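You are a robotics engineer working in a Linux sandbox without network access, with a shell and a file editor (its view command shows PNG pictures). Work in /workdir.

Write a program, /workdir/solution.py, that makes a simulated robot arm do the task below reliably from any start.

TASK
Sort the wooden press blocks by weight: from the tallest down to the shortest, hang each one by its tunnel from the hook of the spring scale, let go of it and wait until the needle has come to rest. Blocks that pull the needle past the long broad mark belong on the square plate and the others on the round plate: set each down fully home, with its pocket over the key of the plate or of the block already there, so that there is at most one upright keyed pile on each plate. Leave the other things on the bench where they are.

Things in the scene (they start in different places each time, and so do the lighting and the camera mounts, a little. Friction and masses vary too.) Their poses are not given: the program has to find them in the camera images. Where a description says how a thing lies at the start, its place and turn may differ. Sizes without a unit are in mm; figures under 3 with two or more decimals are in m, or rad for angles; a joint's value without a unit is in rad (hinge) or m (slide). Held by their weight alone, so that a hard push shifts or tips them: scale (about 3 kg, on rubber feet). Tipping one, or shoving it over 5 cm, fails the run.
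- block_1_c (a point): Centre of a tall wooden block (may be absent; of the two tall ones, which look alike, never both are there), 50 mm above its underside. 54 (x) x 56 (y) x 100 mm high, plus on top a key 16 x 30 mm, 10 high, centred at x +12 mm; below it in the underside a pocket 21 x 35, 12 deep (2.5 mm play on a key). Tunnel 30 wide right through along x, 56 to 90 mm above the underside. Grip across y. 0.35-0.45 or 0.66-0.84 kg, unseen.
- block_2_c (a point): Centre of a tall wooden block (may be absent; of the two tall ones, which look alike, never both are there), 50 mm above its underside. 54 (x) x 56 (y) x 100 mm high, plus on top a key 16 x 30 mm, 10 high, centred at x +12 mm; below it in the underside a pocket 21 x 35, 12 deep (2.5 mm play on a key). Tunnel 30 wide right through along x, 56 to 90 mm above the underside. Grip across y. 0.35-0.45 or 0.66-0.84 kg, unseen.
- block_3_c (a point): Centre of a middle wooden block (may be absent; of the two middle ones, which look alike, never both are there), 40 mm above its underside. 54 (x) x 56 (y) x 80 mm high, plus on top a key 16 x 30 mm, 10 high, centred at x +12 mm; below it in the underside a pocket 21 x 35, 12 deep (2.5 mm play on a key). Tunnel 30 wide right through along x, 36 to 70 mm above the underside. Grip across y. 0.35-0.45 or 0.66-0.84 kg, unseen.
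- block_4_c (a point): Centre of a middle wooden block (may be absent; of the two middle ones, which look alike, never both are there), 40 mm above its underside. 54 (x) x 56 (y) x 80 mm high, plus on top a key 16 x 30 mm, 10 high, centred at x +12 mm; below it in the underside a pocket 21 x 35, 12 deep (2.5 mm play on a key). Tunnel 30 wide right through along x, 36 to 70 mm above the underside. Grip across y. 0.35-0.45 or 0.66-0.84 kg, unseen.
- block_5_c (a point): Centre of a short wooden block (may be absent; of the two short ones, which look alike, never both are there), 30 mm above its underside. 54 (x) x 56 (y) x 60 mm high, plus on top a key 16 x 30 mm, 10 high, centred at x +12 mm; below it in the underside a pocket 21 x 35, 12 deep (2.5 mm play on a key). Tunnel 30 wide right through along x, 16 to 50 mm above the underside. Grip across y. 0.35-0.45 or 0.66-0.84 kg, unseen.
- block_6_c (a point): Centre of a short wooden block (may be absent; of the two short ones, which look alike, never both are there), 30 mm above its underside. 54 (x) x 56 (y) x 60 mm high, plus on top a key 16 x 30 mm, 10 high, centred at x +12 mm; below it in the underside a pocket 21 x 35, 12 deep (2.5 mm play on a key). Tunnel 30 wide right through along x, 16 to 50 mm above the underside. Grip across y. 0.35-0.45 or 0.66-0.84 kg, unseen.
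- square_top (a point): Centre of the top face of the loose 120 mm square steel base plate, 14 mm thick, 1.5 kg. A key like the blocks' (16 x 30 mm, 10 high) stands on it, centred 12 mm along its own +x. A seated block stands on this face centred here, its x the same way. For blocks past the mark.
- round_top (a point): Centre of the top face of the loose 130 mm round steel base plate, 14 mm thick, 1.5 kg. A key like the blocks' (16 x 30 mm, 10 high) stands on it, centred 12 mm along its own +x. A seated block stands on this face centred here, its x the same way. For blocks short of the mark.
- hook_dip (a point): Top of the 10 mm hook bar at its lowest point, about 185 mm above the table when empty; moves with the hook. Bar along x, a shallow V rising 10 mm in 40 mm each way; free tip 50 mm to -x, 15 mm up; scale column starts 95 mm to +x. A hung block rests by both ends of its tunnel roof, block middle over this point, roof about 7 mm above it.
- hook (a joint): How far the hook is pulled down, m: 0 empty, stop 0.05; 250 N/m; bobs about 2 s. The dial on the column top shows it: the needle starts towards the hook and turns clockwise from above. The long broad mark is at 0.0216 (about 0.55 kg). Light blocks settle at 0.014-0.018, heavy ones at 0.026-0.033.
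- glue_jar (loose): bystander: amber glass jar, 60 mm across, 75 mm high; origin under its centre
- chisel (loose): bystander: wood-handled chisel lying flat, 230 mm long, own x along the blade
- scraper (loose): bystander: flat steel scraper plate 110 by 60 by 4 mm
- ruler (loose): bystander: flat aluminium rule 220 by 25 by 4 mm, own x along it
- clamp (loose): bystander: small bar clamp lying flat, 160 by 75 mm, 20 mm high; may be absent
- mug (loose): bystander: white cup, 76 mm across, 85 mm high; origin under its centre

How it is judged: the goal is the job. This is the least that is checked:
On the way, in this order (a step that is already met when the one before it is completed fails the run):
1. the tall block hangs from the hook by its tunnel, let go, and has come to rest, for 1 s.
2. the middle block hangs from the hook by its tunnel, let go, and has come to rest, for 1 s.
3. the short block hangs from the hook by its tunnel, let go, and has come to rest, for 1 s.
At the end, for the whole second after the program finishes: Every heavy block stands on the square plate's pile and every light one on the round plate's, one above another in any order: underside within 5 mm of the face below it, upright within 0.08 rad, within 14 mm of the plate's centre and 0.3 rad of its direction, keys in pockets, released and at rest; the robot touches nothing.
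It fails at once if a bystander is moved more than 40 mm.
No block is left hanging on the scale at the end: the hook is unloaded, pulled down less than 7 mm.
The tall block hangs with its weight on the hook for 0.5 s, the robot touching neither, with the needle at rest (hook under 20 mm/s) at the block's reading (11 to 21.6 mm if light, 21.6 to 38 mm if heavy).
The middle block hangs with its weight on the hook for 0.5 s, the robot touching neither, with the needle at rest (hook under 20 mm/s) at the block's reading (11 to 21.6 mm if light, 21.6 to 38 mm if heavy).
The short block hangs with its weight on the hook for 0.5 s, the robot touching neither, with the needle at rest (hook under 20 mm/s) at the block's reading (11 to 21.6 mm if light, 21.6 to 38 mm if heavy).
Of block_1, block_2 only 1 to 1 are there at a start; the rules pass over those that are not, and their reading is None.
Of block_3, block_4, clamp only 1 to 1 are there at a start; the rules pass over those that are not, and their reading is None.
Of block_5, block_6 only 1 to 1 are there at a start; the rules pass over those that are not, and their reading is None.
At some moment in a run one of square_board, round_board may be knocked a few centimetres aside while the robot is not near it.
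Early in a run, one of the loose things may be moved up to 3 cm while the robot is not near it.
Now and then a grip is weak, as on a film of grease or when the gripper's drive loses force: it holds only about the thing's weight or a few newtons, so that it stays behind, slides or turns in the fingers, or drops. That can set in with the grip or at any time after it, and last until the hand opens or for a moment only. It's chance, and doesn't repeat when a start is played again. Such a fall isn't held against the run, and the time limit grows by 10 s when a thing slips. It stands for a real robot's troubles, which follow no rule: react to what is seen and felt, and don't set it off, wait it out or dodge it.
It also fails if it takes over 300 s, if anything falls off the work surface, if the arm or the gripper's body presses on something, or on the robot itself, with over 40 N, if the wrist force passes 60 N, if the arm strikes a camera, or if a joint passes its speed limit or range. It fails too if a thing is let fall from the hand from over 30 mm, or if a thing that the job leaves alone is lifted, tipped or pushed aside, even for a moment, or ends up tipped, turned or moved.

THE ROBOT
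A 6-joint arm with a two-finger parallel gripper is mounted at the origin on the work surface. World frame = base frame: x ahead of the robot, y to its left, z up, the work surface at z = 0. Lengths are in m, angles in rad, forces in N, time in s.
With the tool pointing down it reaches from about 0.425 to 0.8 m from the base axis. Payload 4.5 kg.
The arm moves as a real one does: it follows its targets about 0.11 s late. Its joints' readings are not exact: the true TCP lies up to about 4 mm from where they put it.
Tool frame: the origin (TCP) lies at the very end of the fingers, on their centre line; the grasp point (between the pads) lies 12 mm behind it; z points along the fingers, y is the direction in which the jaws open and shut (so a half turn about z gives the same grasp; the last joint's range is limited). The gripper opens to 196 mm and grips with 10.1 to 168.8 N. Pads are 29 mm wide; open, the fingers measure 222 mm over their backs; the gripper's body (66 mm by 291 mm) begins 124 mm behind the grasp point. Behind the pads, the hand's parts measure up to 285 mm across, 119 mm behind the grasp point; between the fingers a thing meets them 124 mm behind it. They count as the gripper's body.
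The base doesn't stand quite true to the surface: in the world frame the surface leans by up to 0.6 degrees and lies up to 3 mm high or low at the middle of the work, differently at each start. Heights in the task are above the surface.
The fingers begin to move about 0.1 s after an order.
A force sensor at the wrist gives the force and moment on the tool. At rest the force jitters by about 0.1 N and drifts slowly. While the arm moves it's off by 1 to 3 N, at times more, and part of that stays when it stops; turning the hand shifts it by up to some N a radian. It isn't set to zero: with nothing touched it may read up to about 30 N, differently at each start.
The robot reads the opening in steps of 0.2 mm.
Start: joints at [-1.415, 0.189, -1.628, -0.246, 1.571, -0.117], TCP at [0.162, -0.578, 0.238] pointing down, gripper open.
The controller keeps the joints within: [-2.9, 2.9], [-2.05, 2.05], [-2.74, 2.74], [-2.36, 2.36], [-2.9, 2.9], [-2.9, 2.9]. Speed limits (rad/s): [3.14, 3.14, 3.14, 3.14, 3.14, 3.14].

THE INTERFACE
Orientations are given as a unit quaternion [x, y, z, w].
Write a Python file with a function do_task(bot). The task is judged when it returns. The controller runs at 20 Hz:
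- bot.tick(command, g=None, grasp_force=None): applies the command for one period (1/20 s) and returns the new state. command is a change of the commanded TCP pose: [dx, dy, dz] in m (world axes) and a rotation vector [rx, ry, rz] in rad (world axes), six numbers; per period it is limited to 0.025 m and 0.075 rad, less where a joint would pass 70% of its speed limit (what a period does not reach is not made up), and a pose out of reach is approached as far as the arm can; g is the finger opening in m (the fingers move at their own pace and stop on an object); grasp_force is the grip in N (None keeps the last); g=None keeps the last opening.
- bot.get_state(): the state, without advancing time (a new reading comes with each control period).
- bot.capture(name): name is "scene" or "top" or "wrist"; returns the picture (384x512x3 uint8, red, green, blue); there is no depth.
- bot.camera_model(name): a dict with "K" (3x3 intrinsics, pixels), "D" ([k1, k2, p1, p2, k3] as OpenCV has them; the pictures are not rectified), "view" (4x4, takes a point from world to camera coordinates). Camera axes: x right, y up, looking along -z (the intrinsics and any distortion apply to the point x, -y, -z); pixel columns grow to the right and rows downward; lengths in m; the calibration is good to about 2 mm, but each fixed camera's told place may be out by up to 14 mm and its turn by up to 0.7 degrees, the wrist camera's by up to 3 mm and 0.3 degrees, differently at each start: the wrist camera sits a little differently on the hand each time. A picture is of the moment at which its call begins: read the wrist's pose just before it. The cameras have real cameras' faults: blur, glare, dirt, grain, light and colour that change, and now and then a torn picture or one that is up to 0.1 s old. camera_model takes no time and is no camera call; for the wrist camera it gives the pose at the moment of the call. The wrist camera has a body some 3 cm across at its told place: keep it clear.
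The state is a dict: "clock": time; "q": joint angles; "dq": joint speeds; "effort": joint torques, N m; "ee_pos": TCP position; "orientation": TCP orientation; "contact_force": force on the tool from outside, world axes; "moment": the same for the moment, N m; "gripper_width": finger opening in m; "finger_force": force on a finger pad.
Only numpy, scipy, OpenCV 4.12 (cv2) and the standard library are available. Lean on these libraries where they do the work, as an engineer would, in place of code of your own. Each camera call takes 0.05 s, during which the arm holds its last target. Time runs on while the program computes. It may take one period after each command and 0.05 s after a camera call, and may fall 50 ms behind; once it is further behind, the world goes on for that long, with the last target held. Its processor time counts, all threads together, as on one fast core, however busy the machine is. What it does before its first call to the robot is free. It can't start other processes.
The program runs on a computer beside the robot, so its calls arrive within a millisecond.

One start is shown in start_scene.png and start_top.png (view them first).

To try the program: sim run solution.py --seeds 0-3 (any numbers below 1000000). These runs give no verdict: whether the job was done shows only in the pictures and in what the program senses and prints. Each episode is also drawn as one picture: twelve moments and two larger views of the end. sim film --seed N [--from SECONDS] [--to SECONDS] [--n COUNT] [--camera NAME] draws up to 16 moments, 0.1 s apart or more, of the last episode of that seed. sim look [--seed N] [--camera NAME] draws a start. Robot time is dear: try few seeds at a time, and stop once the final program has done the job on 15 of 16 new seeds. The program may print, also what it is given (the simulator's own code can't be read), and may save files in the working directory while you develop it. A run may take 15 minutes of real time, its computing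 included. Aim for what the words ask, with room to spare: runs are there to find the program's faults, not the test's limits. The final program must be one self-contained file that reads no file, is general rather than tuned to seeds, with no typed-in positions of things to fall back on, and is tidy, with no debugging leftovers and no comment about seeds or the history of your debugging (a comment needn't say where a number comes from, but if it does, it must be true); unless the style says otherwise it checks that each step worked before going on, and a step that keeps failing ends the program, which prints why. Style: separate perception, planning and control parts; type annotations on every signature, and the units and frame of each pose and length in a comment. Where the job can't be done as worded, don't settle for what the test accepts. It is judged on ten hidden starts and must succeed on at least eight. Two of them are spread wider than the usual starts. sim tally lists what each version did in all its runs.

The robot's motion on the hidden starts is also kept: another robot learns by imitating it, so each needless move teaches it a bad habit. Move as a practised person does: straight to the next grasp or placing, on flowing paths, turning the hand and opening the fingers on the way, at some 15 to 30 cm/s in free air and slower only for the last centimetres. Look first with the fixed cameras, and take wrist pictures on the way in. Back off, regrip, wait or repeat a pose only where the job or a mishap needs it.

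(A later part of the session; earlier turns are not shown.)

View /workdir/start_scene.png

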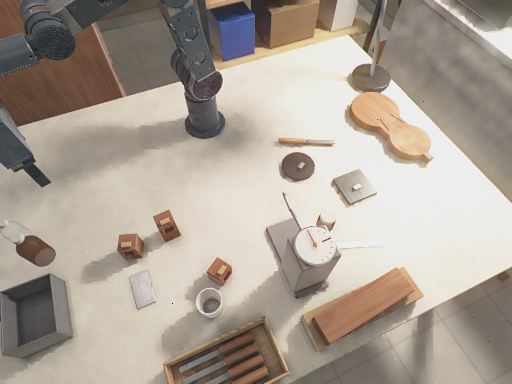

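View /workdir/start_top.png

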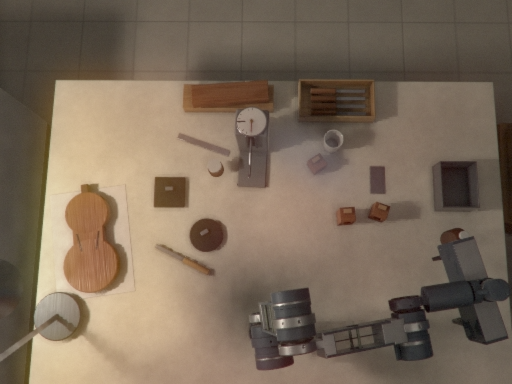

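```bash
cd /workdir; mkdir -p src; cat > src/a_geometry.py <<'E'
"""Weigh the press blocks on the spring scale and pile them on the plate that their weight calls for.

Conventions: lengths in m, angles in rad, forces in N, times in s, picture places in px. A Pose is a 4x4 matrix that
takes points from a thing's own frame to the frame named beside it. World frame: the robot's base. Tool frame: origin
at the TCP, z along the fingers, y along the jaws. A thing's own frame has z up and its origin in the middle of its
underside (the scale's: on the bench below the dip of the hook, x towards the column).
"""
from __future__ import annotations

import itertools
from collections import deque
from typing import Any, Callable, Iterable, Iterator, NamedTuple, Sequence

import cv2
import numpy as np
from numpy.lib.stride_tricks import sliding_window_view
from scipy import ndimage
from scipy.spatial.transform import Rotation

cv2.setNumThreads(1)

Array = np.ndarray
Pose = np.ndarray
Vector = Sequence[float] | np.ndarray

# ======================================================================================================================
# Geometry and the shapes of things
# ======================================================================================================================

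X, Y, Z = np.eye(3)

BLOCK_HEIGHTS = {"tall": 0.100, "middle": 0.080, "short": 0.060}  # m, in weighing order
BLOCK_HALF = (0.027, 0.028)  # m, along the block's own x and y
ROOF_DEPTH = 0.010  # m from a block's top face down to its tunnel roof
KEY_X, KEY_HALF, KEY_HEIGHT = 0.012, (0.008, 0.015), 0.010  # m, in the frame of the key's block or plate
PLATE_HEIGHT = 0.014  # m
HOOK_HEIGHT = 0.185  # m, top of the empty bar at its dip, scale frame
HOOK_TIP = -0.055  # m, x of the bar's rounded free end, scale frame
ROOF_OVER_DIP = 0.007  # m from the dip up to the roof of a hanging block
SPRING_RATE = 250.0  # N/m
MARK_PULL = 0.0216  # m of hook travel at the long broad mark
NEEDLE_RATE = np.pi / 0.05  # rad of needle per m of hook travel
DIAL_CENTRE = np.array([0.145, 0.0, 0.233])  # m, scale frame
DIAL_RADIUS = 0.052  # m
GRASP_SETBACK = 0.012  # m from the TCP back to the grasp point
PAD_HALF, FINGER_THICKNESS, FINGER_LENGTH = 0.0145, 0.013, 0.131  # m, along tool x, y and z


class Failure(Exception):
    """A step cannot be done; the message says why."""


def make_pose(position: Vector = (0, 0, 0), turn: Vector = (0, 0, 0)) -> Pose:
    """Pose from a position (m) and a rotation vector (rad), both in the parent frame."""
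    pose = np.eye(4)
    pose[:3, :3] = cv2.Rodrigues(np.array(turn, float))[0]
    pose[:3, 3] = position
    return pose


def nudged(pose: Pose, shift: Vector = (0, 0, 0), turn: Vector = (0, 0, 0)) -> Pose:
    """The pose shifted (m) and turned about its own origin (rotation vector, rad), both in its parent's axes."""
    result = make_pose(pose[:3, 3] + shift, turn)
    result[:3, :3] = result[:3, :3] @ pose[:3, :3]
    return result


def difference(pose: Pose, start: Pose) -> Array:
    """Shift (m) and rotation vector (rad) that nudge start into pose, in the axes of their common frame."""
    return np.r_[pose[:3, 3] - start[:3, 3], Rotation.from_matrix(pose[:3, :3] @ start[:3, :3].T).as_rotvec()]


def between(start: Pose, end: Pose, share: float) -> Pose:
    """The pose that share of the way from start to end, in their common frame."""
    step = difference(end, start) * share
    return nudged(start, step[:3], step[3:])


def distance(first: Pose, second: Pose) -> float:
    """Distance (m) between the origins of two poses given in one frame."""
    return float(np.linalg.norm(first[:3, 3] - second[:3, 3]))


def transform(pose: Pose, points: Array) -> Array:
    """Points (m) taken from a pose's own frame to its parent frame."""
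    return points @ pose[:3, :3].T + pose[:3, 3]


def unit(vectors: Array) -> Array:
    """Vectors scaled to length one along the last axis."""
    return vectors / (np.linalg.norm(vectors, axis=-1, keepdims=True) + 1e-12)


class Boxes(NamedTuple):
    """Solid boxes, for lines of sight and for clearance."""
    poses: Array  # (n, 4, 4), box centres in the frame named by the holder
    halves: Array  # (n, 3), half sizes in m

    def placed(self, pose: Pose) -> Boxes:
        """The boxes taken from the pose's own frame to its parent frame."""
        return Boxes(pose @ self.poses, self.halves)


def boxes(*spans: tuple[Vector, Vector]) -> Boxes:
    """Axis-aligned boxes from their lowest and highest corners (m, any one frame)."""
    corners = np.array(spans, float).reshape(-1, 2, 3)
    poses = np.tile(np.eye(4), (len(corners), 1, 1))
    poses[:, :3, 3] = corners.mean(1)
    return Boxes(poses, (corners[:, 1] - corners[:, 0]) / 2)


def joined(groups: Iterable[Boxes]) -> Boxes:
    """All the boxes of groups that share a frame."""
    return Boxes(*(np.concatenate(part) for part in zip(boxes(), *groups)))


def hand_boxes(opening: float) -> Boxes:
    """The two fingers and the gripper's body (tool frame) at an opening (m)."""
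    inner, outer = opening / 2, opening / 2 + FINGER_THICKNESS
    return boxes(((-PAD_HALF, inner, -FINGER_LENGTH), (PAD_HALF, outer, 0)),
                 ((-PAD_HALF, -outer, -FINGER_LENGTH), (PAD_HALF, -inner, 0)),
                 ((-0.033, -0.146, -0.235), (0.033, 0.146, -FINGER_LENGTH)))


# How the inner side of an edge looks next to its outer side.
PLAIN, WOODEN, BRIGHT, DARK = range(4)

# One sample of an edge in a thing's own frame: its place (m), its direction, the normals of the faces that meet there,
# the direction to its outer side, the signed radius (m) if it is the flank of a round bar, and its look.
EDGE = np.dtype([("point", float, 3), ("tangent", float, 3), ("faces", float, (2, 3)), ("outward", float, 3),
                 ("radius", float), ("look", int)])


class Shape(NamedTuple):
    """What a thing looks like and the room that it takes, in its own frame."""
    edges: Array  # of EDGE
    solids: Boxes
    height: float  # m from the underside to the top face


def line_edge(start: Vector, end: Vector, faces: tuple[Vector, Vector], look: int, spacing: float,
              radius: float = 0.0) -> Array:
    """Edge samples every spacing (m) from start to end (m, own frame); with a radius (m), of a bar's flank."""
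    start, end = np.array(start, float), np.array(end, float)
    edge = np.zeros(max(2, round(np.linalg.norm(end - start) / spacing) - 1), EDGE)
    edge["point"] = np.linspace(start, end, len(edge) + 2)[1:-1]
    edge["tangent"], edge["faces"], edge["outward"] = unit(end - start), faces, np.sum(faces, 0)
    edge["radius"], edge["look"] = radius, look
    return edge


def ring_edge(centre: Vector, radius: float, face: Array, look: int, spacing: float) -> Array:
    """Samples every spacing (m) of the rim of an upright cylinder's end face (centre and radius in m, own frame)."""
    angles = np.arange(0, 2 * np.pi, spacing / radius)
    radial = np.c_[np.cos(angles), np.sin(angles), np.zeros(len(angles))]
    edge = np.zeros(len(angles), EDGE)
    edge["point"], edge["tangent"], edge["outward"] = centre + radius * radial, np.cross(Z, radial), radial
    edge["faces"][:, 0], edge["faces"][:, 1], edge["look"] = face, radial, look
    return edge


def frame_edges(centre: Vector, first: Array, second: Array, face: Array, look: int, spacing: float) -> Array:
    """Samples every spacing (m) of a rectangle in a face, from its centre and two half sides (m, own frame)."""
    sides = []
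    for out, along in ((first, second), (-first, second), (second, first), (-second, first)):
        sides.append(line_edge(centre + out - along, centre + out + along, (face, face), look, spacing))
        sides[-1]["outward"] = unit(out)
    return np.concatenate(sides)


def box_edges(span: tuple[Vector, Vector], look: int, spacing: float) -> Array:
    """Samples every spacing (m) of the twelve edges of a box, from its lowest and highest corner (m, own frame)."""
    centre, half = np.mean(span, 0), np.subtract(span[1], span[0]) / 2
    edges = []
    for (along, u, v), a, b in itertools.product(((X, Y, Z), (Y, Z, X), (Z, X, Y)), (-1, 1), (-1, 1)):
        middle = centre + (a * u + b * v) * half
        edges.append(line_edge(middle - along * half, middle + along * half, (a * u, b * v), look, spacing))
    return np.concatenate(edges)


def keyed_shape(edges: list[Array], body: Boxes, height: float) -> Shape:
    """A block or plate (own frame) with the key added on its top face, which is height (m) up."""
    top = np.array([KEY_X, 0, height + KEY_HEIGHT])
    key = frame_edges(top, KEY_HALF[0] * X, KEY_HALF[1] * Y, Z, BRIGHT, 0.0025)
    solid = boxes((top - (*KEY_HALF, KEY_HEIGHT), top + (*KEY_HALF, 0)))
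    return Shape(np.concatenate([*edges, key]), joined([body, solid]), height)


def block_shape(height: float) -> Shape:
    """A press block of a height (m)."""
    span = ((-BLOCK_HALF[0], -BLOCK_HALF[1], 0), (*BLOCK_HALF, height))
    mouths = [frame_edges(side * BLOCK_HALF[0] * X + (height - ROOF_DEPTH - 0.017) * Z, 0.015 * Y, 0.017 * Z,
                          side * X, PLAIN, 0.005) for side in (-1, 1)]
    return keyed_shape([box_edges(span, WOODEN, 0.004), *mouths], boxes(span), height)


def square_plate_shape() -> Shape:
    """The 120 mm square plate."""
    span = ((-0.06, -0.06, 0), (0.06, 0.06, PLATE_HEIGHT))
    return keyed_shape([box_edges(span, DARK, 0.007)], boxes(span), PLATE_HEIGHT)


def cylinder_boxes(radius: float, height: float) -> Boxes:
    """Four crossed slabs that fill an upright cylinder (m, own frame)."""
    slab = boxes(((-0.95 * radius, -0.36 * radius, 0), (0.95 * radius, 0.36 * radius, height)))
    return joined(slab.placed(make_pose(turn=k * np.pi / 4 * Z)) for k in range(4))


def round_plate_shape() -> Shape:
    """The 130 mm round plate."""
    rims = [ring_edge(PLATE_HEIGHT * Z, 0.065, Z, DARK, 0.007), ring_edge((0, 0, 0), 0.065, -Z, DARK, 0.007)]
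    return keyed_shape(rims, cylinder_boxes(0.064, PLATE_HEIGHT), PLATE_HEIGHT)


def vessel_shape(radius: float, height: float) -> Shape:
    """A mug or jar of a radius and height (m)."""
    rims = [ring_edge(height * Z, radius, Z, PLAIN, 0.005), ring_edge((0, 0, 0), radius, -Z, PLAIN, 0.005)]
    return Shape(np.concatenate(rims), cylinder_boxes(radius, height), height)


def scale_shape() -> Shape:
    """The spring scale with its hook empty; the last of its solids is the hook."""
    base = ((-0.045, -0.055, 0.002), (0.215, 0.055, 0.010))
    column = ((0.095, -0.055, 0.010), (0.195, 0.055, 0.225))
    edges = [box_edges(base, DARK, 0.007), box_edges(column, PLAIN, 0.012),
             ring_edge(DIAL_CENTRE, DIAL_RADIUS, Z, BRIGHT, 0.006)]
    bar = [(x, 0, HOOK_HEIGHT - 0.005 + rise) for x, rise in ((-0.05, 0.013), (0, 0), (0.04, 0.010), (0.09, 0.010))]
    mark = np.array([-np.cos(MARK_PULL * NEEDLE_RATE), np.sin(MARK_PULL * NEEDLE_RATE), 0])
    for side in (-1, 1):
        edges += [line_edge(a, b, (Z, Z), PLAIN, 0.005, side * 0.005) for a, b in itertools.pairwise(bar)]
        edges.append(line_edge(DIAL_CENTRE + 0.023 * mark, DIAL_CENTRE + 0.05 * mark, (Z, Z), PLAIN, 0.004,
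                               side * 0.002))
    dial = (DIAL_CENTRE - (0.036, 0.036, 0.008), DIAL_CENTRE + (0.036, 0.036, 0))
    hook = ((HOOK_TIP, -0.005, HOOK_HEIGHT - 0.010), (0.095, 0.005, HOOK_HEIGHT + 0.015))
    return Shape(np.concatenate(edges), boxes(base, column, dial, hook), DIAL_CENTRE[2])


def pads_shape(opening: float) -> Shape:
    """The outline of the finger pads (tool frame) against the bench, at an opening (m)."""
    edges = []
    for side in (-1, 1):
        y, faces = side * opening / 2, (-side * Y, -side * Y)
        edges += [line_edge((-0.013, y, 0), (0.013, y, 0), faces, PLAIN, 0.002),
                  line_edge((-0.013, y, 0), (-0.013, y, -0.03), faces, PLAIN, 0.003),
                  line_edge((0.0145, y + side * 0.003, 0), (0.0145, y + side * 0.011, 0), faces, PLAIN, 0.001)]
    return Shape(np.concatenate(edges), boxes(), 0.0)


BLOCKS = {name: block_shape(height) for name, height in BLOCK_HEIGHTS.items()}
PLATES = {"square": square_plate_shape(), "round": round_plate_shape()}
VESSELS = {"mug": vessel_shape(0.038, 0.085), "jar": vessel_shape(0.030, 0.075)}
SCALE = scale_shape()
DIAL = Shape(ring_edge(DIAL_CENTRE[2] * Z, DIAL_RADIUS, Z, BRIGHT, 0.006), boxes(), DIAL_CENTRE[2])


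E
cat > src/b_match.py <<'E'
# ======================================================================================================================
# Perception: matching shapes to pictures
# ======================================================================================================================

# How far a fit may stray from its guess: x, y, z (m) and turns about them (rad), one standard deviation each.
STANDING = np.array([0.05, 0.05, 0.012, 0.008, 0.008, 0.5])  # world axes, for the wrist camera
FLAT = np.array([0.05, 0.05, 0.001, 0.002, 0.002, 0.5])  # world axes, for the fixed cameras
LOOSE = np.array([0.02, 0.02, 0.02, 0.1, 0.1, 0.2])  # world axes, for a hanging or fallen block
GRIPPED = np.array([0.02, 0.001, 0.02, 0.008, 0.05, 0.008])  # tool axes
SEEN = 0.42  # least match score that counts as a sighting


class View(NamedTuple):
    """A picture and the camera that took it. Poses in and out of a view are in the frame of its camera pose."""
    image: Array  # float32 RGB
    matrix: Array  # 3x3 intrinsics, px
    distortion: Array
    camera: Pose  # OpenCV camera axes, in the world frame or the tool frame

    def project(self, points: Array) -> Array:
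        """Picture places (px) of points (m, the view's frame); much faster than cv2.projectPoints."""
        local = (points - self.camera[:3, 3]) @ self.camera[:3, :3]
        x, y = np.moveaxis(np.clip(local[..., :2] / np.maximum(local[..., 2:], 0.01), -1.1, 1.1), -1, 0)
        k1, k2, p1, p2, k3 = self.distortion
        r2 = x * x + y * y
        gain = 1 + r2 * (k1 + r2 * (k2 + r2 * k3)) + 2 * (p1 * y + p2 * x)
        return np.stack([x * gain + p2 * r2, y * gain + p1 * r2], -1) * self.matrix.diagonal()[:2] + self.matrix[:2, 2]

    def unproject(self, pixel: Array, height: float) -> Array:
        """The point (m, the view's frame) at z = height (m) that is seen at a pixel."""
        ideal = cv2.undistortPoints(np.array(pixel, float).reshape(1, 1, 2), self.matrix, self.distortion)
        ray = self.camera[:3, :3] @ np.r_[ideal.ravel(), 1]
        return self.camera[:3, 3] + ray * (height - self.camera[2, 3]) / ray[2]

    def sample(self, pixels: Array) -> Array:
        """Colours at a two-dimensional array of picture places (px)."""
        return cv2.remap(self.image, pixels.astype(np.float32), None, cv2.INTER_CUBIC, borderMode=cv2.BORDER_REPLICATE)


class Outline(NamedTuple):
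    """The edge samples of a shape that a view should show."""
    points: Array  # m, the view's frame
    pixels: Array  # px
    normals: Array  # unit, in the picture, towards the outer side
    looks: Array
    expected: float  # how many samples a full score takes; more than there are if much of the shape is hidden


class Match(NamedTuple):
    """A shape fitted to one view."""
    pose: Pose  # the view's frame
    covariance: Array  # 6x6, of shift (m) and turn (rad) in the axes of the view's frame
    score: float  # 0 to 1, about the share of the outline that lies on edges in the picture


def hidden(points: Array, eye: Array, solids: Boxes, margin: float) -> Array:
    """Which points are hidden from the eye by solids grown by a margin (all in m, in one frame)."""
    axes = solids.poses[:, :3, :3]
    start = (eye - solids.poses[:, None, :3, 3]) @ axes
    step = 1 / ((points - eye) @ axes + 1e-12)
    middle, half = -start * step, (solids.halves[:, None] + margin) * np.abs(step)
    enter, leave = (middle - half).max(-1), (middle + half).min(-1)
    return ((enter < leave) & (enter < 1) & (leave > 0)).any(0)


def outline(view: View, shape: Shape, pose: Pose, screens: Boxes) -> Outline:
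    """What a view shows of a shape at a pose behind screens (both in the view's frame)."""
    eye = (view.camera[:3, 3] - pose[:3, 3]) @ pose[:3, :3]
    sight = unit(eye - shape.edges["point"])
    facing = np.einsum("nfk,nk->nf", shape.edges["faces"], sight) > 0.06
    front = facing.any(1) & ((shape.edges["radius"] != 0) | ~hidden(shape.edges["point"], eye, shape.solids, -0.0005))
    edges, crease = shape.edges[front], facing[front].all(1)
    local = edges["point"]
    if edges["radius"].any():
        local = local + edges["radius"][:, None] * unit(np.cross(edges["tangent"], sight[front]))
    points = transform(pose, np.stack([local, local + 0.001 * edges["tangent"], local + 0.001 * edges["outward"]]))
    pixels, along, outside = view.project(points)
    normals = unit((along - pixels)[:, ::-1] * (1, -1))
    normals *= np.where(((outside - pixels) * normals).sum(1, keepdims=True) < 0, -1, 1)
    looks = np.where(crease & (edges["look"] != BRIGHT), PLAIN, edges["look"])
    keep = ((pixels > 3) & (pixels < np.array(view.image.shape[1::-1]) - 4)).all(1)
    keep &= ~hidden(points[0], view.camera[:3, 3], screens, 0.002)
    return Outline(points[0, keep], pixels[keep], normals[keep], looks[keep], max(keep.sum(), min(0.7 * len(keep), 70)))


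def edge_field(view: View, corner: Array, size: Array) -> Array:
    """Edge directions in a window (px) of a view, as six channels: colour edges, towards wood, towards light."""
    window = np.mgrid[:size[1], :size[0]][::-1].transpose(1, 2, 0) + corner
    patch = cv2.remap(view.image, window.astype(np.float32), None, cv2.INTER_NEAREST, borderMode=cv2.BORDER_REPLICATE)
    patch = cv2.GaussianBlur(np.log(patch + 15), (0, 0), 0.7)
    gx, gy = (np.array(cv2.split(cv2.Sobel(patch, -1, *order, scale=1 / 8))) for order in ((1, 0), (0, 1)))
    xx, yy, xy = (gx * gx).mean(0), (gy * gy).mean(0), (gx * gy).mean(0)
    channels = [(xx - yy) / (xx + yy + 0.03 ** 2), 2 * xy / (xx + yy + 0.03 ** 2)]
    for u, v in ((gx[0] - gx[2], gy[0] - gy[2]), (gx.mean(0), gy.mean(0))):
        length = np.sqrt(u * u + v * v + 0.05 ** 2)
        channels += [u / length, v / length]
    return cv2.merge(channels)


def search(view: View, shape: Shape, guesses: Sequence[Pose], reach: float, screens: Boxes) -> list[tuple[float, Pose]]:
    """Slide each of some neighbouring guesses (the view's frame) up to reach (m) in x and y to where it fits best.

    Returns rough scores and poses, the best first.
    """
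    outlines = [(guess, outline(view, shape, guess, screens)) for guess in guesses]
    outlines = [(guess, seen) for guess, seen in outlines if len(seen.points) > 0.5 * seen.expected]
    if not outlines:
        return []
    depth = np.linalg.norm(outlines[0][1].points.mean(0) - view.camera[:3, 3])
    radius = int(np.ceil(reach * view.matrix[0, 0] / depth))
    stride = 1 if radius < 26 else 2
    pixels = np.concatenate([seen.pixels for _, seen in outlines]).round().astype(int)
    corner = pixels.min(0)
    field = edge_field(view, corner - radius, pixels.max(0) - corner + 2 * radius + 1)
    windows = sliding_window_view(field, (2 * radius + 1, 2 * radius + 1, 6))[:, :, 0, ::stride, ::stride]
    found = []
    for guess, seen in outlines:
        u, v = seen.normals.T
        looks = seen.looks[:, None]
        weights = np.c_[np.c_[u * u - v * v, 2 * u * v] * np.where(looks == PLAIN, 1.0, 0.5),
                        -seen.normals * (looks == WOODEN),
                        seen.normals * (0.5 * (looks == DARK) - 0.8 * (looks == BRIGHT))].astype(np.float32)
        columns, rows = (seen.pixels.round().astype(int) - corner).T
        patches = windows[rows, columns]
        scores = (patches.reshape(len(rows), -1, 6) @ weights[:, :, None]).sum(0) / seen.expected
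        shift = np.array(np.unravel_index(scores.argmax(), patches.shape[1:3]))[::-1] * stride - radius
        middle = seen.points.mean(0)
        moved = view.unproject(view.project(middle) + shift, middle[2])
        found.append((float(scores.max()), nudged(guess, moved - middle)))
    return sorted(found, key=lambda item: -item[0])


def nearest_edges(view: View, seen: Outline, reach: float) -> tuple[Array, Array]:
    """Offset (px, outwards) and strength (0 to 1) of the picture's edge within about reach (px) of each sample."""
    steps = np.arange(-reach - 1.5, reach + 1.6, 0.5)
    across = seen.pixels[:, None] + steps[:, None] * seen.normals[:, None]
    along = seen.normals[:, None, ::-1] * (1, -1)
    profile = (view.sample(across - along) + view.sample(across) + view.sample(across + along)) / 3
    slope = (profile[:, 3:] - profile[:, :-3]) / (profile.mean((1, 2), keepdims=True) + 20)
    strength = np.sqrt((slope ** 2).mean(2))
    wrong_way = (seen.looks == BRIGHT)[:, None] & (slope.sum(2) > 0)
    strength *= np.where(wrong_way, 0.2, 1.0)
    offsets = steps[1:-4] + 0.75
    before, here, after = strength[:, :-2], strength[:, 1:-1], strength[:, 2:]
    merit = np.sqrt(here) * ((here >= before) & (here > after)) * np.exp(-0.5 * (offsets / reach) ** 2)
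    best = (np.arange(len(merit)), merit.argmax(1))
    fraction = 0.5 * (after[best] - before[best]) / (2 * here[best] - before[best] - after[best] + 1e-9)
    sureness = (merit[best] > 0) * here[best] ** 2 / (here[best] ** 2 + 0.05 ** 2)
    return offsets[best[1]] + 0.5 * np.clip(fraction, -1, 1), sureness


def refine(view: View, shape: Shape, guess: Pose, freedom: Array, screens: Boxes) -> Match:
    """Fit a shape to the edges near a guess (the view's frame) by robust Gauss-Newton steps.

    A seventh unknown takes up the bloom that makes a thing look smaller against a bright bench.
    """
    prior = np.diag(1 / np.r_[freedom, 0.25] ** 2)
    pose, bloom = guess, 0.0
    for reach in (2.5, 1.5, 1.5):
        seen = outline(view, shape, pose, screens)
        if len(seen.points) < 20:
            return Match(guess, np.diag(freedom ** 2), 0.0)
        offsets, sureness = nearest_edges(view, seen, reach)
        slides = ((view.project(seen.points + 1e-4 * np.eye(3)[:, None]) - seen.pixels) * seen.normals).sum(2).T / 1e-4
        spread = np.select([seen.looks == PLAIN, seen.looks == BRIGHT], [0.0, 0.5], -1.0)
        jacobian = np.c_[slides, np.cross(seen.points - pose[:3, 3], slides), spread]
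        strayed = np.r_[difference(pose, guess), 0.0]
        step = np.r_[np.zeros(6), bloom]
        for width in (reach, 0.6 * reach, 0.4 * reach):
            weights = sureness / (1 + ((offsets - jacobian @ step) / width) ** 2)
            information = jacobian.T * weights @ jacobian + prior
            step = np.linalg.solve(information, jacobian.T @ (weights * offsets) - prior @ strayed)
        pose, bloom = nudged(pose, step[:3], step[3:6]), step[6]
    score = (sureness * np.exp(-0.5 * ((offsets - jacobian @ step) / 0.6) ** 2)).sum() / seen.expected
    return Match(pose, np.linalg.inv(information)[:6, :6], float(score))


def locate(view: View, shape: Shape, guesses: Sequence[Pose], reach: float, freedom: Array, screens: Boxes,
           tries: int = 1) -> Match:
    """The best fit of a shape within reach (m) of any of the guesses (the view's frame), refining the best tries."""
    fits = [refine(view, shape, pose, freedom, screens)
            for _, pose in search(view, shape, guesses, reach, screens)[:tries]]
    return max(fits, key=lambda fit: fit.score, default=Match(guesses[0], np.diag(freedom ** 2), 0.0))


def turned(pose: Pose, angles: Iterable[float]) -> list[Pose]:
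    """The pose (world frame) turned on the spot about the vertical by each angle (rad)."""
    return [nudged(pose, turn=angle * Z) for angle in angles]


def full_turn(count: int) -> Array:
    """Count evenly spaced angles (rad)."""
    return np.arange(count) * 2 * np.pi / count


E
cat > src/c_survey.py <<'E'
# ======================================================================================================================
# Perception: the survey with the fixed cameras
# ======================================================================================================================

def in_work_area(points: Array, far: float) -> Array:
    """Which points (m, world frame) lie ahead of the robot, clear of its base and within far (m) of its axis."""
    radius = np.linalg.norm(points[..., :2], axis=-1)
    return (radius > 0.3) & (radius < far) & (points[..., 0] > 0.15)


def bench_grid(spacing: float, height: float) -> Array:
    """A level grid of points (m, world frame) over the bench, with a spacing and at a height (m)."""
    x, y = np.meshgrid(np.arange(0.1, 1.0, spacing), np.arange(-0.84, 0.85, spacing), indexing="ij")
    return np.stack([x, y, np.full_like(x, height)], -1)


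def distinct(poses: Iterable[Pose], gap: float) -> list[Pose]:
    """The poses (one frame) that lie more than gap (m) from all those kept before them."""
    kept: list[Pose] = []
    for pose in poses:
        if all(distance(pose, other) > gap for other in kept):
            kept.append(pose)
    return kept


def sweep(view: View, shape: Shape, angles: Vector, screens: Boxes) -> list[Pose]:
    """The two likeliest poses (world frame) of a shape standing anywhere in the work area, tried at angles (rad)."""
    sparse = shape._replace(edges=shape.edges[::2])
    cells = bench_grid(0.14, 0.0)
    found = [item for cell in cells[in_work_area(cells, 0.92)]
             for item in search(view, sparse, turned(make_pose(cell), angles), 0.075, screens)[:1]]
    return distinct((pose for _, pose in sorted(found, key=lambda item: -item[0])[:6]), 0.04)[:2]


def consensus(matches: Sequence[Match]) -> Match:
    """One match (world frame) from those of the two fixed cameras, trusting the clearer one more."""
    best, other = sorted(matches, key=lambda match: -match.score)
    if other.score < SEEN or np.linalg.norm(difference(best.pose, other.pose)[3:]) > 0.3:
        return best._replace(score=0.7 * best.score + 0.3 * min(other.score, SEEN))
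    pose = between(best.pose, other.pose, other.score ** 2 / (best.score ** 2 + other.score ** 2))
    return Match(pose, best.covariance, 0.7 * best.score + 0.3 * other.score)


def find_scale(views: Sequence[View]) -> list[Match]:
    """The scale (world frame) as each fixed camera sees it."""
    from_dial = make_pose(-DIAL_CENTRE[0] * X)
    fits = [locate(view, SCALE, [pose @ from_dial for pose in turned(dial, np.arange(-1.5, 1.55, 0.1))],
                   0.006, FLAT, boxes()) for view in views for dial in sweep(view, DIAL, [0], boxes())]
    best = max(fits, key=lambda fit: fit.score)
    if best.score < SEEN:
        raise Failure("the scale is not to be seen")
    return [locate(view, SCALE, turned(best.pose, (-0.04, 0, 0.04)), 0.06, FLAT, boxes()) for view in views]


def find_standing(views: Sequence[View], shape: Shape, sweep_angles: Vector, angles: Vector, screens: Boxes) -> Match:
    """A plate or vessel (world frame) outside the screens: swept for at a few angles, then tried at all (rad)."""
    places = distinct((pose for view in views for pose in sweep(view, shape, sweep_angles, boxes())), 0.015)
    fits = []
    for place in places:
        rough = [item for view in views for item in search(view, shape, turned(place, angles), 0.012, screens)[:1]]
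        guess = max(rough, key=lambda item: item[0], default=(0.0, place))[1]
        fits.append(consensus([locate(view, shape, [guess], 0.012, FLAT, screens) for view in views]))
    return max(fits, key=lambda fit: fit.score)


def wooden_spots(view: View) -> list[Pose]:
    """Places on the bench (world frame) where a view shows a block-sized patch of wood colour, the clearest first."""
    grid = bench_grid(0.004, 0.05)
    plan = np.log(np.maximum(view.sample(view.project(grid)), 0) + 15)
    wood = cv2.GaussianBlur(plan[..., 0] - plan[..., 1:].mean(2), (0, 0), 4)
    contrast = wood - cv2.blur(wood, (45, 45))
    peaks = (contrast == ndimage.maximum_filter(contrast, 13)) & (contrast > 0.06) & in_work_area(grid, 0.85)
    return [make_pose(point * (1, 1, 0)) for point in grid[peaks][np.argsort(-contrast[peaks])]]


def find_blocks(views: Sequence[View], screens: Boxes) -> list[dict[str, Match]]:
    """The upright blocks (world frame), the clearest first, each fitted as a tall, a middle and a short one."""
    rough = [item for view in views for spot in wooden_spots(view)[:10]
             for item in search(view, BLOCKS["middle"], turned(spot, full_turn(20)), 0.022, screens)[:1]]
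    found = []
    for guess in distinct((pose for score, pose in sorted(rough, key=lambda item: -item[0]) if score > 0.3), 0.05)[:5]:
        found.append({name: consensus([locate(view, shape, turned(guess, (-0.15, 0, 0.15)), 0.018, FLAT, screens)
                                       for view in views]) for name, shape in BLOCKS.items()})
    return sorted(found, key=lambda fits: -max(fit.score for fit in fits.values()))


E
cat > dev/common.py <<'E'
import os; os.environ['OPENBLAS_NUM_THREADS']='1'
import sys,glob,pickle,time
exec(''.join(open(f).read() for f in sorted(glob.glob('/workdir/src/*.py'))))
np.set_printoptions(precision=4,suppress=True,linewidth=170)
def mkview(m,im): return View(np.asarray(im,np.float32),m['K'],m['D'],np.linalg.inv(m['view'])@np.diag([1,-1,-1,1.]))
def yaw(p): return np.arctan2(p[1,0],p[0,0])
def fmt(m): return '(%.3f %.3f %.2f|%.2f)'%(m.pose[0,3],m.pose[1,3],yaw(m.pose),m.score)
def draw(view,items,z=3,screens=None):
    im=cv2.resize(np.clip(view.image[...,::-1],0,255).astype(np.uint8),None,fx=z,fy=z,interpolation=cv2.INTER_CUBIC)
    for sh,p in items:
        for u in outline(view,sh,p,screens or boxes()).pixels: cv2.circle(im,tuple(((u+.5)*z-.5).round().astype(int)),1,(0,255,0),-1)
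    return im
E
cat > dev/t_survey.py <<'E'
exec(open('/workdir/dev/common.py').read())
def one(i):
    d=pickle.load(open(f'data/p0_{i}.pkl','rb'));t=[time.process_time()]
    vs=[mkview(d[n][0],np.median(d[n][1],0)) for n in('scene','top')]
    sc=find_scale(vs);c=consensus(sc);t.append(time.process_time())
    vs=[v._replace(camera=nudged(v.camera,(c.pose-m.pose)[:3,3])) for v,m in zip(vs,sc)]
    scr=SCALE.solids.placed(c.pose)
    sq=find_standing(vs,PLATES['square'],full_turn(24)[:6],full_turn(24),scr);rd=find_standing(vs,PLATES['round'],[0],full_turn(24),scr);t.append(time.process_time())
    ve=[find_standing(vs,s,[0],[0],scr) for s in VESSELS.values()];t.append(time.process_time())
    bl=find_blocks(vs,scr);t.append(time.process_time())
    o=f'{i} scale {fmt(sc[0])} {fmt(sc[1])} sq {fmt(sq)} rd {fmt(rd)} mug {fmt(ve[0])} jar {fmt(ve[1])} {np.diff(t).round(2)}\n   '
    it=[(SCALE,c.pose),(PLATES['square'],sq.pose),(PLATES['round'],rd.pose)]+[(s,m.pose) for s,m in zip(VESSELS.values(),ve)]
    for b in bl:
        n=max(b,key=lambda n:b[n].score);o+=f' {n}{fmt(b[n])}'+str(np.round([m.score for m in b.values()],2));it.append((BLOCKS[n],b[n].pose))
    return o,draw(vs[0],it,2)[200:680,160:800]
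from multiprocessing import Pool
r=Pool(4).map(one,range(24))
for o,_ in r: print(o)
ims=[x[1] for x in r]
for a in (0,12): cv2.imwrite(f'pics/s{a}.png',np.vstack([np.hstack(ims[a+k*3:a+k*3+3]) for k in range(4)]))
E
python3 dev/t_survey.py
```

```text
0 scale (0.551 -0.029 -0.19|0.59) (0.569 -0.029 -0.21|0.62) sq (0.548 0.396 -0.06|0.84) rd (0.525 0.187 -0.31|0.85) mug (0.450 -0.382 0.00|0.53) jar (0.365 -0.286 0.00|0.56) [0.3  0.58 0.2  0.43]
    tall(0.451 -0.383 -0.31|0.83)[0.83 0.78 0.74] short(0.361 -0.287 -0.14|0.77)[0.62 0.71 0.77] middle(0.361 -0.698 -2.66|0.45)[0.42 0.45 0.41] middle(0.541 0.512 -0.04|0.41)[0.34 0.41 0.38] tall(0.200 -0.602 -2.94|0.28)[0.28 0.27 0.27]
1 scale (0.497 -0.039 0.17|0.69) (0.476 -0.014 0.18|0.65) sq (0.373 0.434 0.21|0.85) rd (0.463 0.150 -0.28|0.84) mug (0.348 -0.668 -0.00|0.50) jar (0.729 -0.210 -0.00|0.62) [0.27 0.69 0.22 0.41]
    middle(0.553 -0.270 0.08|0.82)[0.77 0.82 0.76] tall(0.389 -0.253 0.29|0.79)[0.79 0.73 0.73] short(0.469 -0.343 0.29|0.77)[0.68 0.73 0.77] short(0.357 -0.673 -1.35|0.46)[0.42 0.42 0.46] tall(0.595 -0.027 2.10|0.27)[0.27 0.   0.19]
2 scale (0.496 0.000 -0.17|0.67) (0.514 -0.007 -0.16|0.69) sq (0.385 0.324 -0.39|0.90) rd (0.491 0.172 -0.05|0.91) mug (0.709 -0.209 -0.00|0.49) jar (0.340 -0.253 0.00|0.53) [0.31 0.59 0.21 0.42]
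    middle(0.341 -0.253 -0.34|0.82)[0.74 0.82 0.77] short(0.395 -0.370 0.53|0.81)[0.81 0.76 0.81] short(0.446 -0.533 -0.05|0.79)[0.61 0.7  0.79] middle(0.369 -0.662 2.48|0.43)[0.39 0.43 0.38] tall(0.215 -0.603 -2.93|0.28)[0.28 0.28 0.26]
3 scale (0.543 0.024 0.01|0.58) (0.540 0.009 0.04|0.69) sq (0.410 0.367 -0.05|0.85) rd (0.428 0.187 -0.16|0.88) mug (0.728 -0.178 -0.00|0.57) jar (0.713 -0.174 -0.00|0.55) [0.25 0.61 0.22 0.43]
    short(0.392 -0.189 -0.15|0.83)[0.66 0.74 0.83] middle(0.624 -0.279 0.23|0.82)[0.76 0.82 0.76] tall(0.406 -0.378 -0.38|0.82)[0.82 0.78 0.76] tall(0.365 -0.706 1.89|0.51)[0.51 0.43 0.36] tall(0.480 0.658 -0.26|0.30)[0.3  0.28 0.3 ]
4 scale (0.584 0.104 -0.18|0.55) (0.582 0.101 -0.19|0.60) sq (0.440 0.379 -0.47|0.90) rd (0.368 0.178 -0.02|0.87) mug (0.705 -0.260 -0.00|0.53) jar (0.705 -0.257 -0.00|0.57) [0.32 0.6  0.2  0.38]
    short(0.541 -0.188 0.10|0.84)[0.71 0.75 0.84] middle(0.272 -0.361 -0.51|0.83)[0.72 0.83 0.75] tall(0.525 -0.419 0.50|0.81)[0.81 0.74 0.73] middle(0.348 -0.694 -2.75|0.47)[0.46 0.47 0.42] middle(0.829 -0.126 1.49|0.46)[0.43 0.46 0.42]
5 scale (0.453 -0.101 -0.08|0.70) (0.447 -0.093 -0.09|0.68) sq (0.465 0.132 -0.53|0.90) rd (0.507 0.315 -0.45|0.89) mug (0.345 -0.686 -0.00|0.51) jar (0.753 -0.228 -0.00|0.61) [0.27 0.7  0.24 0.42]
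    short(0.405 -0.226 0.12|0.84)[0.71 0.76 0.84] tall(0.518 -0.301 -0.05|0.77)[0.77 0.72 0.71] middle(0.450 -0.411 0.09|0.69)[0.6  0.69 0.69] middle(0.358 -0.688 -2.68|0.47)[0.45 0.47 0.44] tall(0.412 0.113 -0.61|0.45)[0.45 0.43 0.42]
6 scale (0.547 -0.005 -0.04|0.47) (0.540 -0.014 -0.03|0.63) sq (0.371 0.226 -0.00|0.92) rd (0.554 0.259 0.24|0.92) mug (0.353 -0.693 -0.00|0.55) jar (0.743 -0.295 -0.00|0.62) [0.31 0.54 0.21 0.4 ]
    middle(0.562 -0.258 0.76|0.87)[0.78 0.87 0.78] tall(0.667 -0.205 0.07|0.86)[0.86 0.82 0.78] short(0.435 -0.234 0.13|0.85)[0.7  0.77 0.85] middle(0.368 -0.713 -2.97|0.45)[0.44 0.45 0.41] tall(0.197 -0.614 -2.92|0.25)[0.25 0.24 0.22]
7 scale (0.513 -0.000 -0.12|0.59) (0.526 -0.010 -0.10|0.66) sq (0.459 0.390 0.51|0.91) rd (0.413 0.151 -0.10|0.91) mug (0.471 -0.281 0.00|0.48) jar (0.473 -0.285 -0.00|0.54) [0.28 0.69 0.24 0.42]
    tall(0.471 -0.282 -0.34|0.85)[0.85 0.82 0.79] short(0.375 -0.349 -0.96|0.82)[0.67 0.74 0.82] middle(0.351 -0.674 2.47|0.38)[0.36 0.38 0.35] tall(0.159 0.652 -3.09|0.38)[0.38 0.36 0.37] tall(0.217 -0.601 -2.96|0.25)[0.25 0.25 0.24]
8 scale (0.539 0.042 0.09|0.54) (0.522 0.043 0.10|0.67) sq (0.416 0.261 -0.09|0.88) rd (0.462 0.470 -0.22|0.87) mug (0.689 -0.208 0.00|0.54) jar (0.429 -0.353 -0.00|0.50) [0.25 0.66 0.22 0.42]
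    short(0.434 -0.356 -0.50|0.81)[0.6  0.68 0.81] tall(0.589 -0.086 0.72|0.80)[0.8  0.76 0.77] tall(0.367 -0.705 -2.95|0.44)[0.44 0.41 0.39] short(0.668 0.447 2.18|0.43)[0.38 0.4  0.43] middle(0.464 0.446 -3.06|0.32)[0.29 0.32 0.3 ]
9 scale (0.452 0.059 0.11|0.75) (0.473 0.057 0.10|0.61) sq (0.416 0.258 0.57|0.89) rd (0.418 0.440 0.01|0.81) mug (0.349 -0.678 -0.00|0.51) jar (0.751 -0.214 0.00|0.57) [0.27 0.63 0.22 0.42]
    short(0.616 -0.226 0.01|0.82)[0.73 0.75 0.82] tall(0.545 -0.330 -0.10|0.81)[0.81 0.77 0.75] middle(0.451 -0.281 0.74|0.78)[0.74 0.78 0.74] short(0.368 -0.703 -2.85|0.47)[0.4  0.47 0.47] tall(0.204 -0.601 -2.95|0.27)[0.27 0.27 0.25]
10 scale (0.524 -0.083 -0.15|0.67) (0.515 -0.089 -0.14|0.71) sq (0.409 0.389 0.49|0.85) rd (0.481 0.069 -0.26|0.92) mug (0.345 -0.672 -0.00|0.50) jar (0.599 0.196 -0.00|0.55) [0.25 0.65 0.22 0.45]
    short(0.449 -0.413 -0.41|0.81)[0.64 0.69 0.81] tall(0.365 -0.219 -0.59|0.81)[0.81 0.77 0.76] middle(0.361 -0.689 -2.93|0.48)[0.44 0.48 0.44] middle(0.602 0.448 -0.96|0.44)[0.34 0.44 0.42] middle(0.194 -0.598 -2.93|0.25)[0.2  0.25 0.24]
11 scale (0.454 0.065 -0.19|0.64) (0.440 0.080 -0.19|0.69) sq (0.451 0.288 -0.38|0.82) rd (0.442 0.472 0.04|0.72) mug (0.642 -0.206 0.00|0.55) jar (0.646 -0.201 0.00|0.56) [0.27 0.68 0.21 0.41]
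    tall(0.494 -0.070 0.34|0.82)[0.82 0.75 0.71] short(0.490 -0.293 0.39|0.79)[0.65 0.71 0.79] middle(0.838 -0.129 -1.57|0.55)[0.42 0.55 0.54] middle(0.344 -0.682 2.47|0.39)[0.35 0.39 0.37] tall(0.201 -0.614 -2.95|0.25)[0.25 0.24 0.23]
12 scale (0.606 0.102 -0.14|0.63) (0.605 0.116 -0.14|0.55) sq (0.393 0.479 0.02|0.84) rd (0.458 0.129 0.04|0.92) mug (0.563 -0.354 -0.00|0.55) jar (0.720 -0.229 0.00|0.62) [0.28 0.69 0.23 0.45]
    middle(0.605 -0.270 0.01|0.80)[0.73 0.8  0.75] tall(0.572 -0.360 -0.04|0.80)[0.8  0.71 0.76] short(0.595 -0.172 0.32|0.77)[0.66 0.72 0.77] middle(0.367 -0.693 -2.83|0.53)[0.52 0.53 0.48] short(0.282 0.240 0.16|0.30)[0.29 0.3  0.3 ]
13 scale (0.551 0.033 -0.12|0.67) (0.571 0.043 -0.10|0.66) sq (0.449 0.356 -0.50|0.85) rd (0.440 0.160 0.43|0.85) mug (0.680 -0.224 -0.00|0.52) jar (0.514 -0.099 0.00|0.59) [0.27 0.69 0.21 0.36]
    tall(0.459 -0.318 -0.41|0.83)[0.83 0.77 0.75] middle(0.406 -0.167 0.37|0.78)[0.74 0.78 0.73] short(0.518 -0.095 0.57|0.78)[0.67 0.72 0.78] tall(0.368 -0.689 -2.86|0.42)[0.42 0.41 0.36] middle(0.203 -0.609 -2.95|0.26)[0.26 0.26 0.24]
14 scale (0.578 -0.013 0.15|0.72) (0.578 -0.010 0.16|0.66) sq (0.448 0.128 -0.07|0.88) rd (0.511 0.318 -0.17|0.84) mug (0.670 -0.237 0.00|0.55) jar (0.684 -0.239 -0.00|0.55) [0.27 0.66 0.22 0.42]
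    tall(0.493 -0.228 -0.07|0.81)[0.81 0.75 0.75] short(0.414 -0.108 0.56|0.77)[0.64 0.71 0.77] middle(0.466 -0.315 -0.24|0.76)[0.68 0.76 0.72] tall(0.366 -0.684 -2.84|0.48)[0.48 0.46 0.45] tall(0.204 -0.602 -2.94|0.29)[0.29 0.28 0.28]
15 scale (0.477 0.029 -0.20|0.71) (0.471 0.038 -0.18|0.70) sq (0.402 0.229 0.15|0.82) rd (0.553 0.285 0.05|0.83) mug (0.755 -0.237 0.00|0.51) jar (0.749 -0.231 -0.00|0.61) [0.28 0.7  0.22 0.38]
    short(0.392 -0.332 0.13|0.81)[0.68 0.76 0.81] middle(0.499 -0.308 -0.04|0.81)[0.73 0.81 0.75] tall(0.442 -0.175 -0.05|0.76)[0.76 0.74 0.74] tall(0.344 -0.663 1.14|0.41)[0.41 0.4  0.34] middle(0.213 -0.609 -2.96|0.26)[0.25 0.26 0.25]
16 scale (0.582 0.054 -0.07|0.70) (0.568 0.031 -0.06|0.62) sq (0.529 0.380 0.14|0.79) rd (0.467 0.194 0.25|0.88) mug (0.735 -0.263 0.00|0.55) jar (0.737 -0.261 -0.00|0.57) [0.23 0.58 0.18 0.38]
    middle(0.524 -0.188 -0.28|0.79)[0.73 0.79 0.74] tall(0.433 -0.332 0.15|0.77)[0.77 0.73 0.71] short(0.506 -0.094 0.27|0.75)[0.63 0.71 0.75] middle(0.368 -0.707 -2.78|0.44)[0.44 0.44 0.4 ] tall(0.204 -0.608 -2.95|0.25)[0.25 0.25 0.24]
17 scale (0.523 -0.055 -0.05|0.61) (0.497 -0.042 -0.05|0.64) sq (0.424 0.283 0.27|0.92) rd (0.411 0.462 0.24|0.91) mug (0.343 -0.673 -0.00|0.49) jar (0.386 -0.189 0.00|0.53) [0.26 0.61 0.21 0.4 ]
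    middle(0.386 -0.188 0.83|0.84)[0.81 0.84 0.8 ] tall(0.629 -0.263 -0.55|0.83)[0.83 0.76 0.76] short(0.397 -0.330 0.07|0.76)[0.6  0.68 0.76] tall(0.356 -0.682 -2.93|0.50)[0.5  0.49 0.44] middle(0.466 0.667 -0.61|0.29)[0.21 0.29 0.29]
18 scale (0.491 -0.088 -0.17|0.69) (0.482 -0.081 -0.19|0.73) sq (0.362 0.270 0.02|0.87) rd (0.520 0.267 -0.20|0.85) mug (0.476 -0.339 -0.00|0.53) jar (0.605 0.158 0.00|0.61) [0.23 0.6  0.18 0.4 ]
    tall(0.522 -0.221 -0.13|0.79)[0.79 0.78 0.78] short(0.598 -0.307 0.23|0.78)[0.64 0.73 0.78] middle(0.475 -0.346 0.01|0.76)[0.66 0.76 0.76] short(0.352 -0.670 2.38|0.42)[0.38 0.41 0.42] tall(0.219 -0.589 -2.96|0.26)[0.26 0.24 0.23]
19 scale (0.551 -0.035 -0.17|0.69) (0.573 -0.023 -0.16|0.71) sq (0.454 0.121 0.07|0.88) rd (0.460 0.408 0.01|0.84) mug (0.700 -0.316 -0.00|0.49) jar (0.570 0.207 0.00|0.53) [0.26 0.56 0.18 0.4 ]
    middle(0.582 -0.225 -0.13|0.84)[0.73 0.84 0.78] tall(0.499 -0.439 -0.17|0.79)[0.79 0.73 0.7 ] short(0.684 -0.177 0.10|0.78)[0.66 0.75 0.78] middle(0.373 -0.685 -2.68|0.43)[0.38 0.43 0.37] tall(0.212 -0.591 -2.94|0.26)[0.26 0.24 0.23]
20 scale (0.503 -0.052 -0.02|0.63) (0.493 -0.063 0.02|0.68) sq (0.497 0.165 0.54|0.85) rd (0.482 0.409 -0.03|0.80) mug (0.345 -0.700 -0.00|0.52) jar (0.329 -0.320 0.00|0.57) [0.25 0.6  0.21 0.43]
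    tall(0.324 -0.320 0.40|0.82)[0.82 0.76 0.76] short(0.409 -0.453 0.17|0.81)[0.66 0.71 0.81] middle(0.552 -0.320 -0.03|0.79)[0.72 0.79 0.74] middle(0.369 -0.721 -2.88|0.38)[0.38 0.38 0.36] tall(0.205 -0.630 -2.95|0.26)[0.26 0.24 0.24]
21 scale (0.586 0.100 -0.16|0.47) (0.606 0.115 -0.16|0.62) sq (0.375 0.296 0.17|0.78) rd (0.561 0.452 -0.11|0.86) mug (0.725 -0.186 -0.00|0.60) jar (0.425 -0.125 -0.00|0.55) [0.25 0.58 0.2  0.37]
    tall(0.423 -0.123 -0.13|0.88)[0.88 0.83 0.8 ] short(0.366 -0.314 0.23|0.83)[0.68 0.78 0.83] tall(0.369 -0.688 -2.93|0.45)[0.45 0.44 0.39] short(0.282 0.273 0.03|0.36)[0.33 0.35 0.36] tall(0.201 -0.606 -2.92|0.26)[0.26 0.26 0.25]
22 scale (0.505 -0.043 0.05|0.54) (0.510 -0.050 0.05|0.65) sq (0.426 0.155 0.37|0.83) rd (0.444 0.480 -0.44|0.92) mug (0.725 -0.193 0.00|0.56) jar (0.519 -0.166 0.00|0.55) [0.25 0.62 0.21 0.38]
    tall(0.514 -0.164 0.09|0.85)[0.85 0.81 0.78] short(0.314 -0.396 -0.34|0.81)[0.66 0.7  0.81] middle(0.559 -0.282 0.27|0.76)[0.69 0.76 0.75] tall(0.356 -0.691 -2.70|0.35)[0.35 0.32 0.34] tall(0.198 -0.609 -2.95|0.25)[0.25 0.25 0.25]
23 scale (0.548 0.022 -0.17|0.58) (0.553 0.004 -0.16|0.64) sq (0.474 0.416 -0.38|0.88) rd (0.533 0.174 -0.11|0.89) mug (0.684 -0.195 0.00|0.52) jar (0.657 0.155 0.00|0.54) [0.25 0.58 0.2  0.39]
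    tall(0.461 -0.121 -0.23|0.87)[0.87 0.85 0.8 ] middle(0.530 -0.399 0.18|0.80)[0.7  0.8  0.77] short(0.372 -0.338 -0.08|0.74)[0.54 0.65 0.74] tall(0.355 -0.696 -2.86|0.47)[0.47 0.45 0.43] short(0.490 0.667 -0.45|0.30)[0.29 0.28 0.3 ]
```

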